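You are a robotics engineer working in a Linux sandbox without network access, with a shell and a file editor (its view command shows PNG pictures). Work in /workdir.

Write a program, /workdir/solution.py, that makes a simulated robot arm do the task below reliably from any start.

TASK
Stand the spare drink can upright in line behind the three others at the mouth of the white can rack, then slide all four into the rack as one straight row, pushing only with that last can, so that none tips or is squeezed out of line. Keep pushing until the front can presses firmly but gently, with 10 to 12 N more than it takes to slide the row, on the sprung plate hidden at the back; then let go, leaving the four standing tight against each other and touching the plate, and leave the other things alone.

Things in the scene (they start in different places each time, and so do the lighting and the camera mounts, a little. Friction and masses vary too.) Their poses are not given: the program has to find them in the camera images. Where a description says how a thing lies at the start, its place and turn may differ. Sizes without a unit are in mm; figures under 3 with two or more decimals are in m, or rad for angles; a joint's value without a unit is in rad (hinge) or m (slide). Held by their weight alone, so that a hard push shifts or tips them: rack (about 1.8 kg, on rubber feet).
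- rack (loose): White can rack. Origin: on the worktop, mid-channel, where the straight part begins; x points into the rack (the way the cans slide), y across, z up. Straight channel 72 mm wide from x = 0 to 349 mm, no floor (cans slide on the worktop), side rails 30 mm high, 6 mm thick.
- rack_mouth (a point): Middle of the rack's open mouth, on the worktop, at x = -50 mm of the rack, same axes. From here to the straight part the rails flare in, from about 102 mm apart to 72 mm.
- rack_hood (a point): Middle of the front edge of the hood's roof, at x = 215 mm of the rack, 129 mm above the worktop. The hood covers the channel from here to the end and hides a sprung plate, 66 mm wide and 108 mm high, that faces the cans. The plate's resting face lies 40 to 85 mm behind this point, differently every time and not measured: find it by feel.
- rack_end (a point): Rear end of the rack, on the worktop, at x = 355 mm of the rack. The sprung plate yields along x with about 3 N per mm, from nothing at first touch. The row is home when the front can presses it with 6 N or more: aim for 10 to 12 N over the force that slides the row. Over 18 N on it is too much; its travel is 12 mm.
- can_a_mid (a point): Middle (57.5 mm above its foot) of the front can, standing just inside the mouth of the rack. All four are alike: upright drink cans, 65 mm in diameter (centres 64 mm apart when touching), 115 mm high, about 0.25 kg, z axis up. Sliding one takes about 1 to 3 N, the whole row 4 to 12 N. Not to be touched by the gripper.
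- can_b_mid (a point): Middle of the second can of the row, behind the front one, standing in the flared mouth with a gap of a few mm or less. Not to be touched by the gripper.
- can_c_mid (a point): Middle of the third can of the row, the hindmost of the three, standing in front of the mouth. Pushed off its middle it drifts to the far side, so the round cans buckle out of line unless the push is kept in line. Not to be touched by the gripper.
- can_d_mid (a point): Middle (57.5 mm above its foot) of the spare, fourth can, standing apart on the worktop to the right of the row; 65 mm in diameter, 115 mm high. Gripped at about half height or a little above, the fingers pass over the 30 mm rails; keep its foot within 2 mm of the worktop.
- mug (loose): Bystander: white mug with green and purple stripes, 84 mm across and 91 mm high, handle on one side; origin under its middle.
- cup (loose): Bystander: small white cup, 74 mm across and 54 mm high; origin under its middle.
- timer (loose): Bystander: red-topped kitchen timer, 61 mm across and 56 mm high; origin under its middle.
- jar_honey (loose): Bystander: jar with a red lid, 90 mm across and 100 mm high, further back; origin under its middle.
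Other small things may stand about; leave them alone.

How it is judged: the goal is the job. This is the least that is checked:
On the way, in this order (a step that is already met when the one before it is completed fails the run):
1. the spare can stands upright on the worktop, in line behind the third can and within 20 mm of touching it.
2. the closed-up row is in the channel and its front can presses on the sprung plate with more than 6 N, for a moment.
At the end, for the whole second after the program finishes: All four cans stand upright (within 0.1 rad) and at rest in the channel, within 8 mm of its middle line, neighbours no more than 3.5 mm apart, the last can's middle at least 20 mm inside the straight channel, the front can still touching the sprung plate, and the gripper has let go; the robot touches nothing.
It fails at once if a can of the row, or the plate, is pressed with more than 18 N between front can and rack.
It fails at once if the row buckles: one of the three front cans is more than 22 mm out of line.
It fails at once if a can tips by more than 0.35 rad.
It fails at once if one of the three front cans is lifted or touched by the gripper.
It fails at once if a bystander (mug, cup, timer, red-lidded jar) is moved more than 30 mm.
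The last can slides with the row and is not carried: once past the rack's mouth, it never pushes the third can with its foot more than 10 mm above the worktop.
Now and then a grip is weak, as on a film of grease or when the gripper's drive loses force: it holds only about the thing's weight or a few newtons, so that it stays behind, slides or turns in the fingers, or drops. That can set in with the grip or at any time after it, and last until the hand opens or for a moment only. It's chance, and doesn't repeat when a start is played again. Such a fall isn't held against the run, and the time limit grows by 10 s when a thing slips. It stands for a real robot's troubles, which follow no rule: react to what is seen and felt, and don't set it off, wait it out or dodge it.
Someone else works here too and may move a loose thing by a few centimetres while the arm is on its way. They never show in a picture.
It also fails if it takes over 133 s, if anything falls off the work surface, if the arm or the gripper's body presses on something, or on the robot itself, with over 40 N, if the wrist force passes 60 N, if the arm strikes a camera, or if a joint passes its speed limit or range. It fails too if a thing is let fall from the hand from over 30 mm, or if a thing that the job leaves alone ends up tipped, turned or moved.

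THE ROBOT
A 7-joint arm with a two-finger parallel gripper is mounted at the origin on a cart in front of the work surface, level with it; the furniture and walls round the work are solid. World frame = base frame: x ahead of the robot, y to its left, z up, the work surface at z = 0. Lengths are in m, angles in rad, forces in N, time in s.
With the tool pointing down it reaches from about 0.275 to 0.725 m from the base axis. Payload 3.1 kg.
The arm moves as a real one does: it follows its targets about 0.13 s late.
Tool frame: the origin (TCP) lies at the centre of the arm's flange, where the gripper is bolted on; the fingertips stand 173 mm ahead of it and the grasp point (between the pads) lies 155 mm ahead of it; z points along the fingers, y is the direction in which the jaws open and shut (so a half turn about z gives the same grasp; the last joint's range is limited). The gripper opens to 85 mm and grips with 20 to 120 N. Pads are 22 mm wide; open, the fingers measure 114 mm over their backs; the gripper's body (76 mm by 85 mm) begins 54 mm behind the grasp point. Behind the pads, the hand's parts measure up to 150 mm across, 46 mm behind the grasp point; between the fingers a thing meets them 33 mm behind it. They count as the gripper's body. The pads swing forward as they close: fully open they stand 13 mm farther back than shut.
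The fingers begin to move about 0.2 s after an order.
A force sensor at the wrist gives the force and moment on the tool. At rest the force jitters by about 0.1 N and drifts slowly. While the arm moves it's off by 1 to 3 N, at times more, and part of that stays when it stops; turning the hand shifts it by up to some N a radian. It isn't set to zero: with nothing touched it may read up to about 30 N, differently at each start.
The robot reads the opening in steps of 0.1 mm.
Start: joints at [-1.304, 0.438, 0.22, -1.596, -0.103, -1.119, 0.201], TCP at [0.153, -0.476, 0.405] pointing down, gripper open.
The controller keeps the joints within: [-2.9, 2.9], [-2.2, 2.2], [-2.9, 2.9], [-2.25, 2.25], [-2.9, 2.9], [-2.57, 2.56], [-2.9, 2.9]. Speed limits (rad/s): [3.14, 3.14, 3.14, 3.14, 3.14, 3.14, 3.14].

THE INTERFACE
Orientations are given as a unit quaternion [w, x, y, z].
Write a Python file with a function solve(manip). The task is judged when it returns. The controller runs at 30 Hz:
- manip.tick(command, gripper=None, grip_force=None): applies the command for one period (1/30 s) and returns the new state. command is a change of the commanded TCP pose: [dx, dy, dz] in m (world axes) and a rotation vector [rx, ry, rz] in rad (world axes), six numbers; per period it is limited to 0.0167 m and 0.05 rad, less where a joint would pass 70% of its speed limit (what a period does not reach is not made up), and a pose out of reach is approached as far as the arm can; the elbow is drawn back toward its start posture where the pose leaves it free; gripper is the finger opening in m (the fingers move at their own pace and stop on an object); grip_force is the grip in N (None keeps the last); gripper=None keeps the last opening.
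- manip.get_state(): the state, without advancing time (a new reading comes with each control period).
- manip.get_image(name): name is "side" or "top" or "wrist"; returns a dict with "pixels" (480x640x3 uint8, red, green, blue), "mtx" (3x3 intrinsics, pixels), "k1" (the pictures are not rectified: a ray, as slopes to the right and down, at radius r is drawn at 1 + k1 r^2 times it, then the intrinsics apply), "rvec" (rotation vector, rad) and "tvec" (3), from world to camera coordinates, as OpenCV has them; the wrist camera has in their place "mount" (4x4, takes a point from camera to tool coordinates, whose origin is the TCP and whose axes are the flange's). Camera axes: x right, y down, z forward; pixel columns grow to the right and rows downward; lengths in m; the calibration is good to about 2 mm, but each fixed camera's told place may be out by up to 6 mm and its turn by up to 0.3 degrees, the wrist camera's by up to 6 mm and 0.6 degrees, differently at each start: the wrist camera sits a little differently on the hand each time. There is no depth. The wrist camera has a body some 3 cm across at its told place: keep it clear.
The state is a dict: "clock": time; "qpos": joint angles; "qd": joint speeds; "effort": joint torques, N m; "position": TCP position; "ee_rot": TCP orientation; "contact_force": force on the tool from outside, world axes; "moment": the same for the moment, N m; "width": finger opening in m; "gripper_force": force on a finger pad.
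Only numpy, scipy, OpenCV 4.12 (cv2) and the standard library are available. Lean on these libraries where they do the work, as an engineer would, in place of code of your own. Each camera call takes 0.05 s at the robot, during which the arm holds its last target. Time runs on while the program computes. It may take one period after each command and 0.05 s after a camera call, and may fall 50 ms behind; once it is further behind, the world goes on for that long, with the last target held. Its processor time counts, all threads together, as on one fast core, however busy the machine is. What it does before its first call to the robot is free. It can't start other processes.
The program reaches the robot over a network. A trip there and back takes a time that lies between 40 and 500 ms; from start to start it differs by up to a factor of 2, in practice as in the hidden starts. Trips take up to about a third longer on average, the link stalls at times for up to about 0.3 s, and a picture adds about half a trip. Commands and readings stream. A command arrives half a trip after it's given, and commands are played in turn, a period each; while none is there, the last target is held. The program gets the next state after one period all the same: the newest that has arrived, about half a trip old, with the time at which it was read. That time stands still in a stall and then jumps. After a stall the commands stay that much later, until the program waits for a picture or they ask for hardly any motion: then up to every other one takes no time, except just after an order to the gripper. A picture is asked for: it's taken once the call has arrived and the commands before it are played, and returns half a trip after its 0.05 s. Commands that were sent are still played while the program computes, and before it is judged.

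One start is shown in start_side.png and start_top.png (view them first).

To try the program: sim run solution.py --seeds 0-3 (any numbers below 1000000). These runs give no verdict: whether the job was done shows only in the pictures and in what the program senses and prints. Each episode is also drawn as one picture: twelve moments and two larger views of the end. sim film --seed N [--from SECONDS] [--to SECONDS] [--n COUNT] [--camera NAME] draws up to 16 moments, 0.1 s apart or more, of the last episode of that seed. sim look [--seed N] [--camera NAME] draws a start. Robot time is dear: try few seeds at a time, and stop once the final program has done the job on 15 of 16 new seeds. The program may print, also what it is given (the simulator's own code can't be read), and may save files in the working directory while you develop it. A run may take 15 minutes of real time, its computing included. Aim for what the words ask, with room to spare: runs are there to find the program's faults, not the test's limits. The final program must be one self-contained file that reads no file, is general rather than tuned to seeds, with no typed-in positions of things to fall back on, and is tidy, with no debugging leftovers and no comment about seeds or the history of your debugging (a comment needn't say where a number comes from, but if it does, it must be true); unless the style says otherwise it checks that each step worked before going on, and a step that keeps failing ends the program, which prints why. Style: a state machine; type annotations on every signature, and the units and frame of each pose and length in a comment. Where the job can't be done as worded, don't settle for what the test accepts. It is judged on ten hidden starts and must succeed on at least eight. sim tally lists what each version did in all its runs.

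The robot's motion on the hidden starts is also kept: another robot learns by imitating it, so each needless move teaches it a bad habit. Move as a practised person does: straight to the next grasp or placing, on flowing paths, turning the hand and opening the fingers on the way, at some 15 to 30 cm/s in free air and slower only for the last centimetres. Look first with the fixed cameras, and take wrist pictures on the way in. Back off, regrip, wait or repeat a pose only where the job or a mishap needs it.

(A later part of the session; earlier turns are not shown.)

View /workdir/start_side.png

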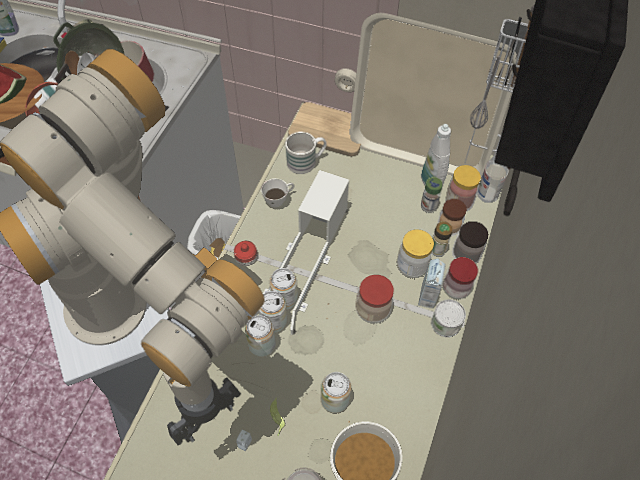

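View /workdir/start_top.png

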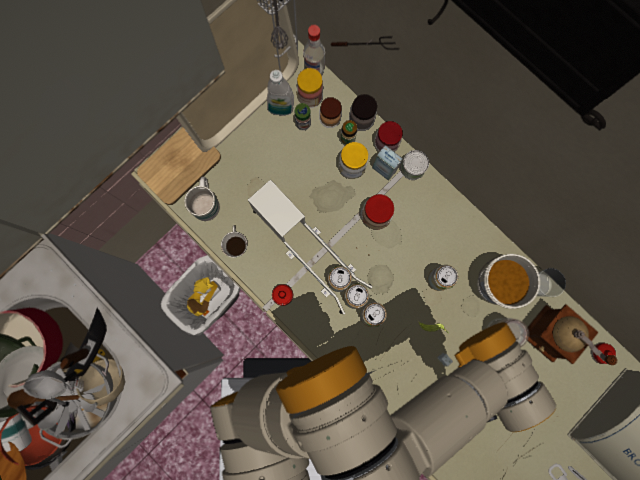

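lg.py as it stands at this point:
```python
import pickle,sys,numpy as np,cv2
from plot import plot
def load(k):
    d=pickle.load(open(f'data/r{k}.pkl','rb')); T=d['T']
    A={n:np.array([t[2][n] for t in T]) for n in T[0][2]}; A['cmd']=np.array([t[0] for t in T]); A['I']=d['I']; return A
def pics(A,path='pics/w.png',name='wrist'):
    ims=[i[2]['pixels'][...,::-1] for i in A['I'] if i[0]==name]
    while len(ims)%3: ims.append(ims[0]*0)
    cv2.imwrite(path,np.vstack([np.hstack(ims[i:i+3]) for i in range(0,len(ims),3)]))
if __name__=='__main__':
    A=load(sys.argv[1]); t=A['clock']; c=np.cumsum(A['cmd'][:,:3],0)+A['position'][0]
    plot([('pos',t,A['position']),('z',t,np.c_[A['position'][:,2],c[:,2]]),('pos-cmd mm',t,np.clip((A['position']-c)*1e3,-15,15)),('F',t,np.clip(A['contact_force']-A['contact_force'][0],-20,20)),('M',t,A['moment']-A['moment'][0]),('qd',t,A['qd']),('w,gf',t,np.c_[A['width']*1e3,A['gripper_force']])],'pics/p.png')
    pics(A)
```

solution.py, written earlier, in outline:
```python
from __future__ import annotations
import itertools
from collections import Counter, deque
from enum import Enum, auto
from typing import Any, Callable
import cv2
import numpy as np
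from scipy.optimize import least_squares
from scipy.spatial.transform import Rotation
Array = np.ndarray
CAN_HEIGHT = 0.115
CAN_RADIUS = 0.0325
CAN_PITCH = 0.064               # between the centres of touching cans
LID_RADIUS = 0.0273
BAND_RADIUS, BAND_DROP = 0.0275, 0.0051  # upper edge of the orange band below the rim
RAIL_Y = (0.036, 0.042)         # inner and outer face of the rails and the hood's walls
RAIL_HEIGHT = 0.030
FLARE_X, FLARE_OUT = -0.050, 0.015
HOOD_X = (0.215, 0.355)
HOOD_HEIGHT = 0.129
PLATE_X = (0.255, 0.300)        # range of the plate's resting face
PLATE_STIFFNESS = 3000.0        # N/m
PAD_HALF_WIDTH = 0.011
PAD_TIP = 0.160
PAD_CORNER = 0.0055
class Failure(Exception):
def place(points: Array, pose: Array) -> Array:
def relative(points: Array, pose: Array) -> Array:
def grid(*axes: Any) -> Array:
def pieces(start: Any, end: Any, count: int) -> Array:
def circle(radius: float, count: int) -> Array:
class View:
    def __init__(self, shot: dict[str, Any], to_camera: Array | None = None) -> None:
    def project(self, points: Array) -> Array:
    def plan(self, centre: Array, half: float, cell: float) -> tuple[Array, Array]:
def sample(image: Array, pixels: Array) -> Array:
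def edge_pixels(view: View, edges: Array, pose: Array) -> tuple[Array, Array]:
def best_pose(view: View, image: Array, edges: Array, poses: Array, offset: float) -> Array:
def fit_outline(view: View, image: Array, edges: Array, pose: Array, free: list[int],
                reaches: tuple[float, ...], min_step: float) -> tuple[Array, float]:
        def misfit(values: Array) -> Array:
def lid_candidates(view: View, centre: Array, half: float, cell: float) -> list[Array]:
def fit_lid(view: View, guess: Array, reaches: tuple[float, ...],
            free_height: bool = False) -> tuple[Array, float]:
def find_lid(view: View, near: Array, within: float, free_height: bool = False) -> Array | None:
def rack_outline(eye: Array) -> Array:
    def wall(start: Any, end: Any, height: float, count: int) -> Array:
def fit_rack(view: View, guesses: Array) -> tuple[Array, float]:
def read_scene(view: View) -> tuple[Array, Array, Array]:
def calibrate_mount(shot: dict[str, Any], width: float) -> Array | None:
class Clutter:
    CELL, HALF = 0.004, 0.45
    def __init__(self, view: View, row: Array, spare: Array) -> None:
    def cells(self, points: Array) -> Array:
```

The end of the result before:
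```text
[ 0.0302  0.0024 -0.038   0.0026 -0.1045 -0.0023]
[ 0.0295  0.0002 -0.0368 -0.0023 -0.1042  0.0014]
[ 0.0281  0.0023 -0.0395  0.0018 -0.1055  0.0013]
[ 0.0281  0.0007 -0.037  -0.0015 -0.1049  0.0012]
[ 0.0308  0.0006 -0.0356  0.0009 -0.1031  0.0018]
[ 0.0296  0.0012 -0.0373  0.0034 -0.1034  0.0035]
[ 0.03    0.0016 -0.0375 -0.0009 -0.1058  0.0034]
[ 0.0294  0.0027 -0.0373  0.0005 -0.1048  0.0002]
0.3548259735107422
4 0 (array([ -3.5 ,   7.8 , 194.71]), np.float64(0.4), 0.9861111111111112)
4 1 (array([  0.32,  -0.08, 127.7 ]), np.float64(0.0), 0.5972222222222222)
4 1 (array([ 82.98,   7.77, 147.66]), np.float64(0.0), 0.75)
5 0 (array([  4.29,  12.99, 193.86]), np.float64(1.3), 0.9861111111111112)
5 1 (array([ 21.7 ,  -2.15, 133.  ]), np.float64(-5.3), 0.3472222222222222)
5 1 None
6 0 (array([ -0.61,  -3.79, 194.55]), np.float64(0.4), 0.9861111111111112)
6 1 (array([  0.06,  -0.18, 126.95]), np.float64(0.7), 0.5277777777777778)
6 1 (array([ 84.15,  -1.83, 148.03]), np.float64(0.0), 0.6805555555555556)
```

```bash
cd /workdir; sim run dev.py --seeds 1-4
```

```text
seed 1: ran (34.76 s, 0.33 s of it while the program computed)
  peaks (forces smoothed over 0.04 s; joint_speed as a share of its limit): {'wrist_N': 20.35, 'joint_speed': 0.27}
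  printed:
      0.0 survey rack [ 476.4 -212.9    0.    53.2] c [-104.2    1.4] d [ -92.1 -143.5] r 0.653
      0.3 approach off [ 3.7 -7.7] yaw 0.00 cal True err [-0.2 -0.2  0.3]
      3.6 grasp w 61.9 z 242.81
      7.3 stand off [ 3.7 -8.6] z 242.89
      9.5 push max 9.1 at -70 sup 0.1 med [6.2 0.2]
    Stopped: no plate was felt.
    log 9
seed 2: ran (41.97 s, 0.37 s of it while the program computed)
  peaks (forces smoothed over 0.04 s; joint_speed as a share of its limit): {'wrist_N': 19.87, 'joint_speed': 0.22}; upsets: ['can_d was moved 19 mm at 2.7 s']
  printed:
      0.0 survey rack [ 412.2 -297.1    0.    37.5] c [-105.5    1.3] d [  89.6 -143.8] r 0.673
      0.3 approach off [10.8 -8.5] yaw 0.00 cal True err [-0.1 -0.1  0.1]
      3.8 grasp w 62.4 z 242.97
      9.0 stand off [-6.3 -1.1] z 243.04
     11.3 push max 7.7 at 2 sup 0.6 med [6.4 0.9]
    Stopped: no plate was felt.
    log 10
seed 3: ran (30.54 s, 0.37 s of it while the program computed)
  peaks (forces smoothed over 0.04 s; joint_speed as a share of its limit): {'wrist_N': 18.07, 'joint_speed': 0.28}; upsets: ['can_d was moved 25 mm at 2.2 s']
  printed:
      0.0 survey rack [ 447.7 -149.6    0.    46.6] c [-104.9    1.2] d [-116.2 -241.1] r 0.674
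      0.3 approach off [-14.   28.4] yaw 0.00 cal True err [-0.1 -0.1  0.2]
      3.7 grasp w 62.0 z 242.84
      8.1 stand off [-0.6  4.3] z 242.82
     10.4 push max 7.0 at -122 sup 2.2 med [6.2 1.7]
     16.1 press x [ 79.3   0.7 244.5] row 5.1 load [17.2  2.5]
    Done: plate pressed with 10.5 N over the 5.1 N that slide the row; last gap -0.6 mm.
    log 7
seed 4: ran (30.02 s, 0.38 s of it while the program computed)
  peaks (forces smoothed over 0.04 s; joint_speed as a share of its limit): {'wrist_N': 26.5, 'joint_speed': 0.31}
  printed:
      0.0 survey rack [ 474.2 -226.4    0.    37.1] c [-103.1    1.8] d [-146.7 -232.1] r 0.705
      0.4 approach off [ 7.5 -1.9] yaw 0.00 cal True err [-0.1 -0.2  0.2]
      3.6 grasp w 62.7 z 242.93
      8.0 stand off [ 5.7 -3.4] z 243.05
     10.6 push max 7.4 at -58 sup 2.1 med [5.8 1.9]
     16.4 press x [ 64.9   0.6 244.2] row 5.3 load [16.1  0.3]
    Done: plate pressed with 10.6 N over the 5.3 N that slide the row; last gap 1.1 mm.
    log 8
seed 1 drawn, picture: /workdir/pics/film_19_1.png
seed 2 drawn, picture: /workdir/pics/film_19_2.png
seed 3 drawn, picture: /workdir/pics/film_19_3.png
seed 4 drawn, picture: /workdir/pics/film_19_4.png
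4 run
```

```bash
cd /workdir; cat > pq.py <<'E'
from lg import *
from scipy.spatial.transform import Rotation as Ro
from solution import relative
pan=[]
for k in sys.argv[1:]:
    A=load(k); E=pickle.load(open(f'data/r{k}.pkl','rb'))['E']; e=[e for e in E if e[0]=='push'][0]; t=A['clock']; m=t>e[1]-1.5
    R=Ro.from_euler('z',e[3][3]).as_matrix(); F=(A['contact_force']-e[4])@R*[-1,1,1]
    B=relative(A['position']+Ro.from_quat(A['ee_rot'],scalar_first=True).apply([0,0,.2]),e[3])*1e3
    pan+=[(f'{k} F(t), x/10, lift*3',t[m],np.c_[F[m],np.clip(B[m,0]/10,-5,20),np.clip((A['position'][m,2]-e[5])*3e3,-3,9)])]
    m&=(B[:,0]>10)&(A['gripper_force']>50); pan+=[(f'{k} F(x)',B[m,0],F[m])]
plot(pan,'pics/p.png',H=max(190,min(300,1600//len(pan))))
E
python3 pq.py 9 10 7 8
```

View /workdir/pics/p.png

View /workdir/pics/film_19_1.png

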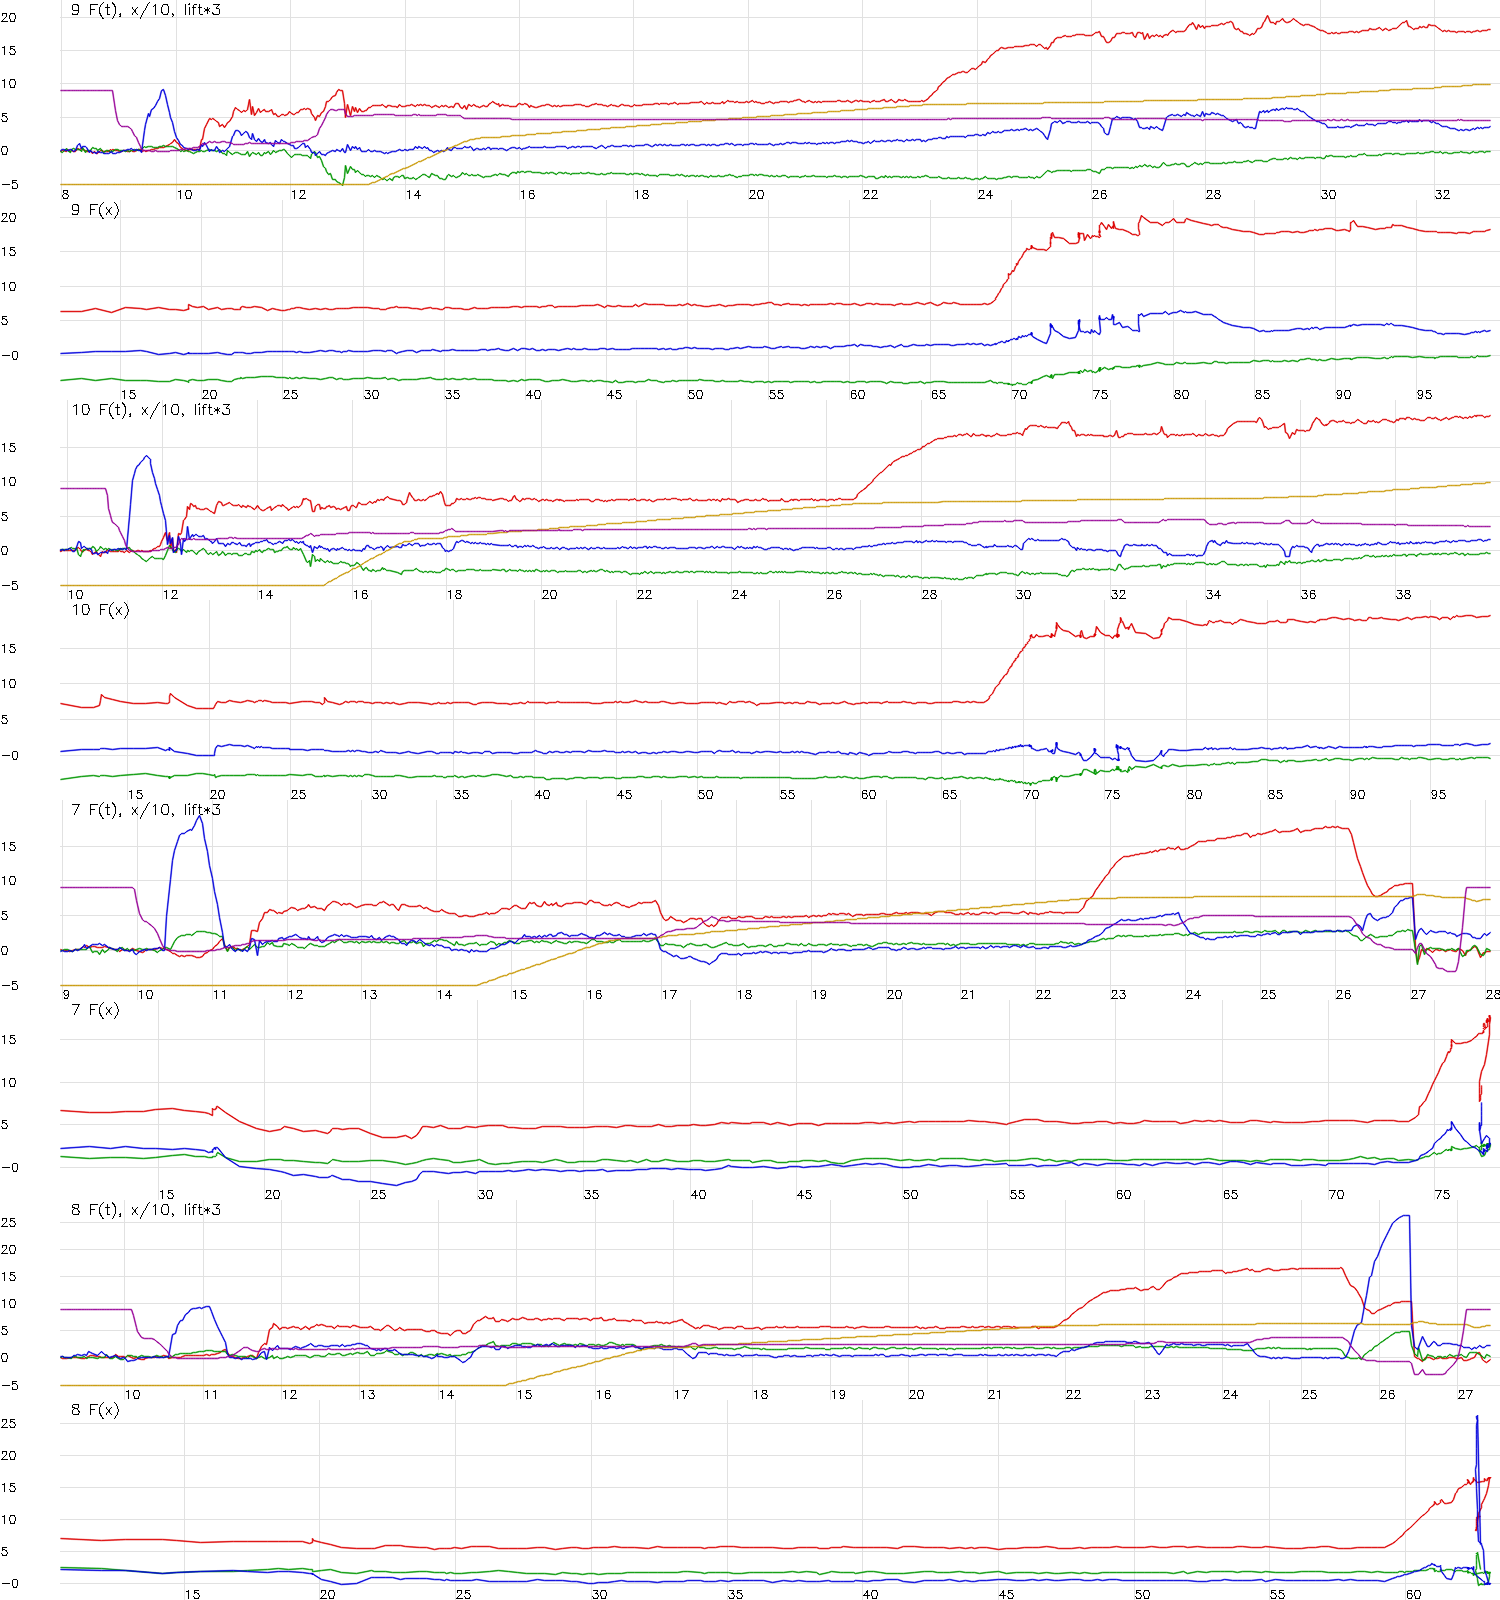

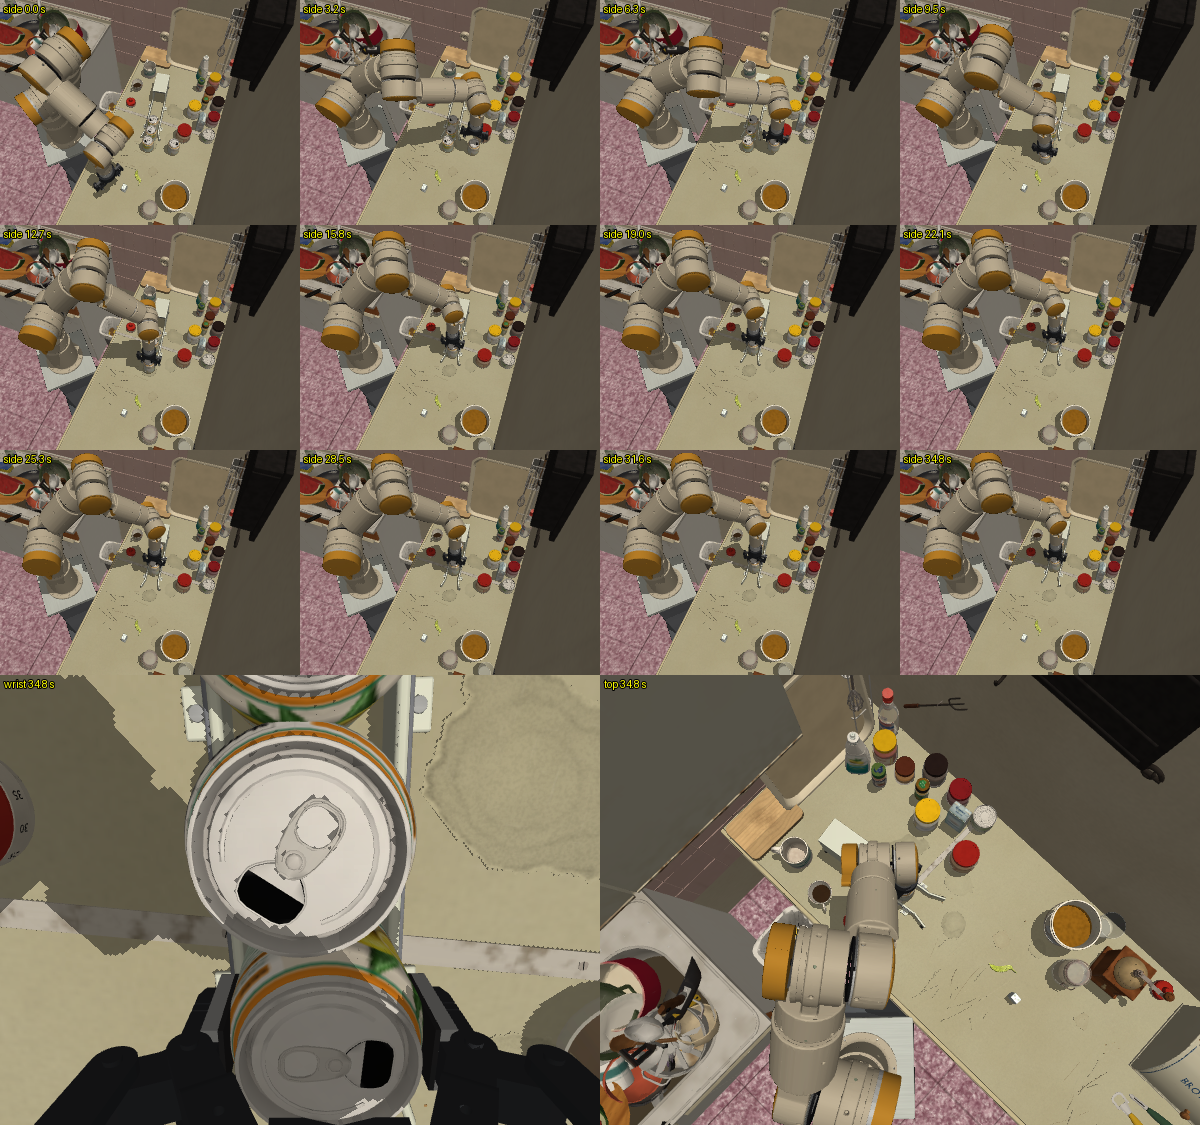

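```bash
cd /workdir; cat > chk.py <<'E'
from solution import *; import sys,pickle
from lg import load
np.set_printoptions(precision=1,suppress=True,linewidth=200)
for k in sys.argv[1:]:
    A=load(k); tops=[i[2] for i in A['I'] if i[0]=='top']; v=View(tops[0]); rack,row,sp=read_scene(v); w=View(tops[-1])
    g=grid(np.arange(-.004,.045,.002),np.arange(-.004,.0041,.002),[0.],np.arange(-.02,.021,.01)); G=np.c_[place(g[:,:3],rack),g[:,3]+rack[3]]
    r2,sh=fit_rack(w,G); h=np.array([.33,0,0]); print(k,'hood end shift',(relative(place(h,r2),rack)-h)[:2]*1e3,'yaw mrad',round((r2-rack)[3]*1e3),'share',round(sh,2),end=' | ')
    M=None
    for n,i,im,s in A['I']:
        if n=='wrist':
            if M is None: M=calibrate_mount(im,s['width'])
            last=im,s
    im,s=last; T=np.eye(4); T[:3,:3]=Rotation.from_quat(s['ee_rot'],scalar_first=True).as_matrix(); T[:3,3]=s['position']
    if s['width']>.07:
        v=View(im,np.linalg.inv(T@M)); R=pickle.load(open(f'data/r{k}.pkl','rb'))['E'][-1][3]
        ed=np.concatenate([pieces((0,.042,.03),(-.045,.0555,.03),12),pieces((-.045,-.0555,.03),(0,-.042,.03),12),pieces((.16,.042,.03),(.06,.042,.03),20),pieces((.06,-.042,.03),(.16,-.042,.03),20)])
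        p,sh=fit_outline(v,cv2.GaussianBlur(np.clip(v.blue,-.3,.05),(0,0),1),ed,R,[1,0],(10,4,2),.04)
        print('rails',relative(p[:3],R)[:2]*1e3,round(sh,2),end=' ')
        for j in range(3):
            l=find_lid(v,np.r_[T[:2,3]+T[:2,0]*.064*j,.115],.02); print(None if l is None else relative(l,R)[:2]*1e3,end=' ')
    print()
E
python3 chk.py 6x 2>/dev/null; python3 chk.py 7 8 9 10
```

```text
7 hood end shift [0.4 0.6] yaw mrad 0 share 0.42 | rails [-5.7  0.1] 0.39 [74.5  2.2] [137.9   2.5] None 
8 hood end shift [0.2 0.7] yaw mrad 1 share 0.45 | rails [-1.8  3.7] 0.45 [59.9  2.6] [124.8  -1.5] None 
9 hood end shift [29.7  1. ] yaw mrad -7 share 0.44 | 
10 hood end shift [28.5  1. ] yaw mrad -8 share 0.46 |
```

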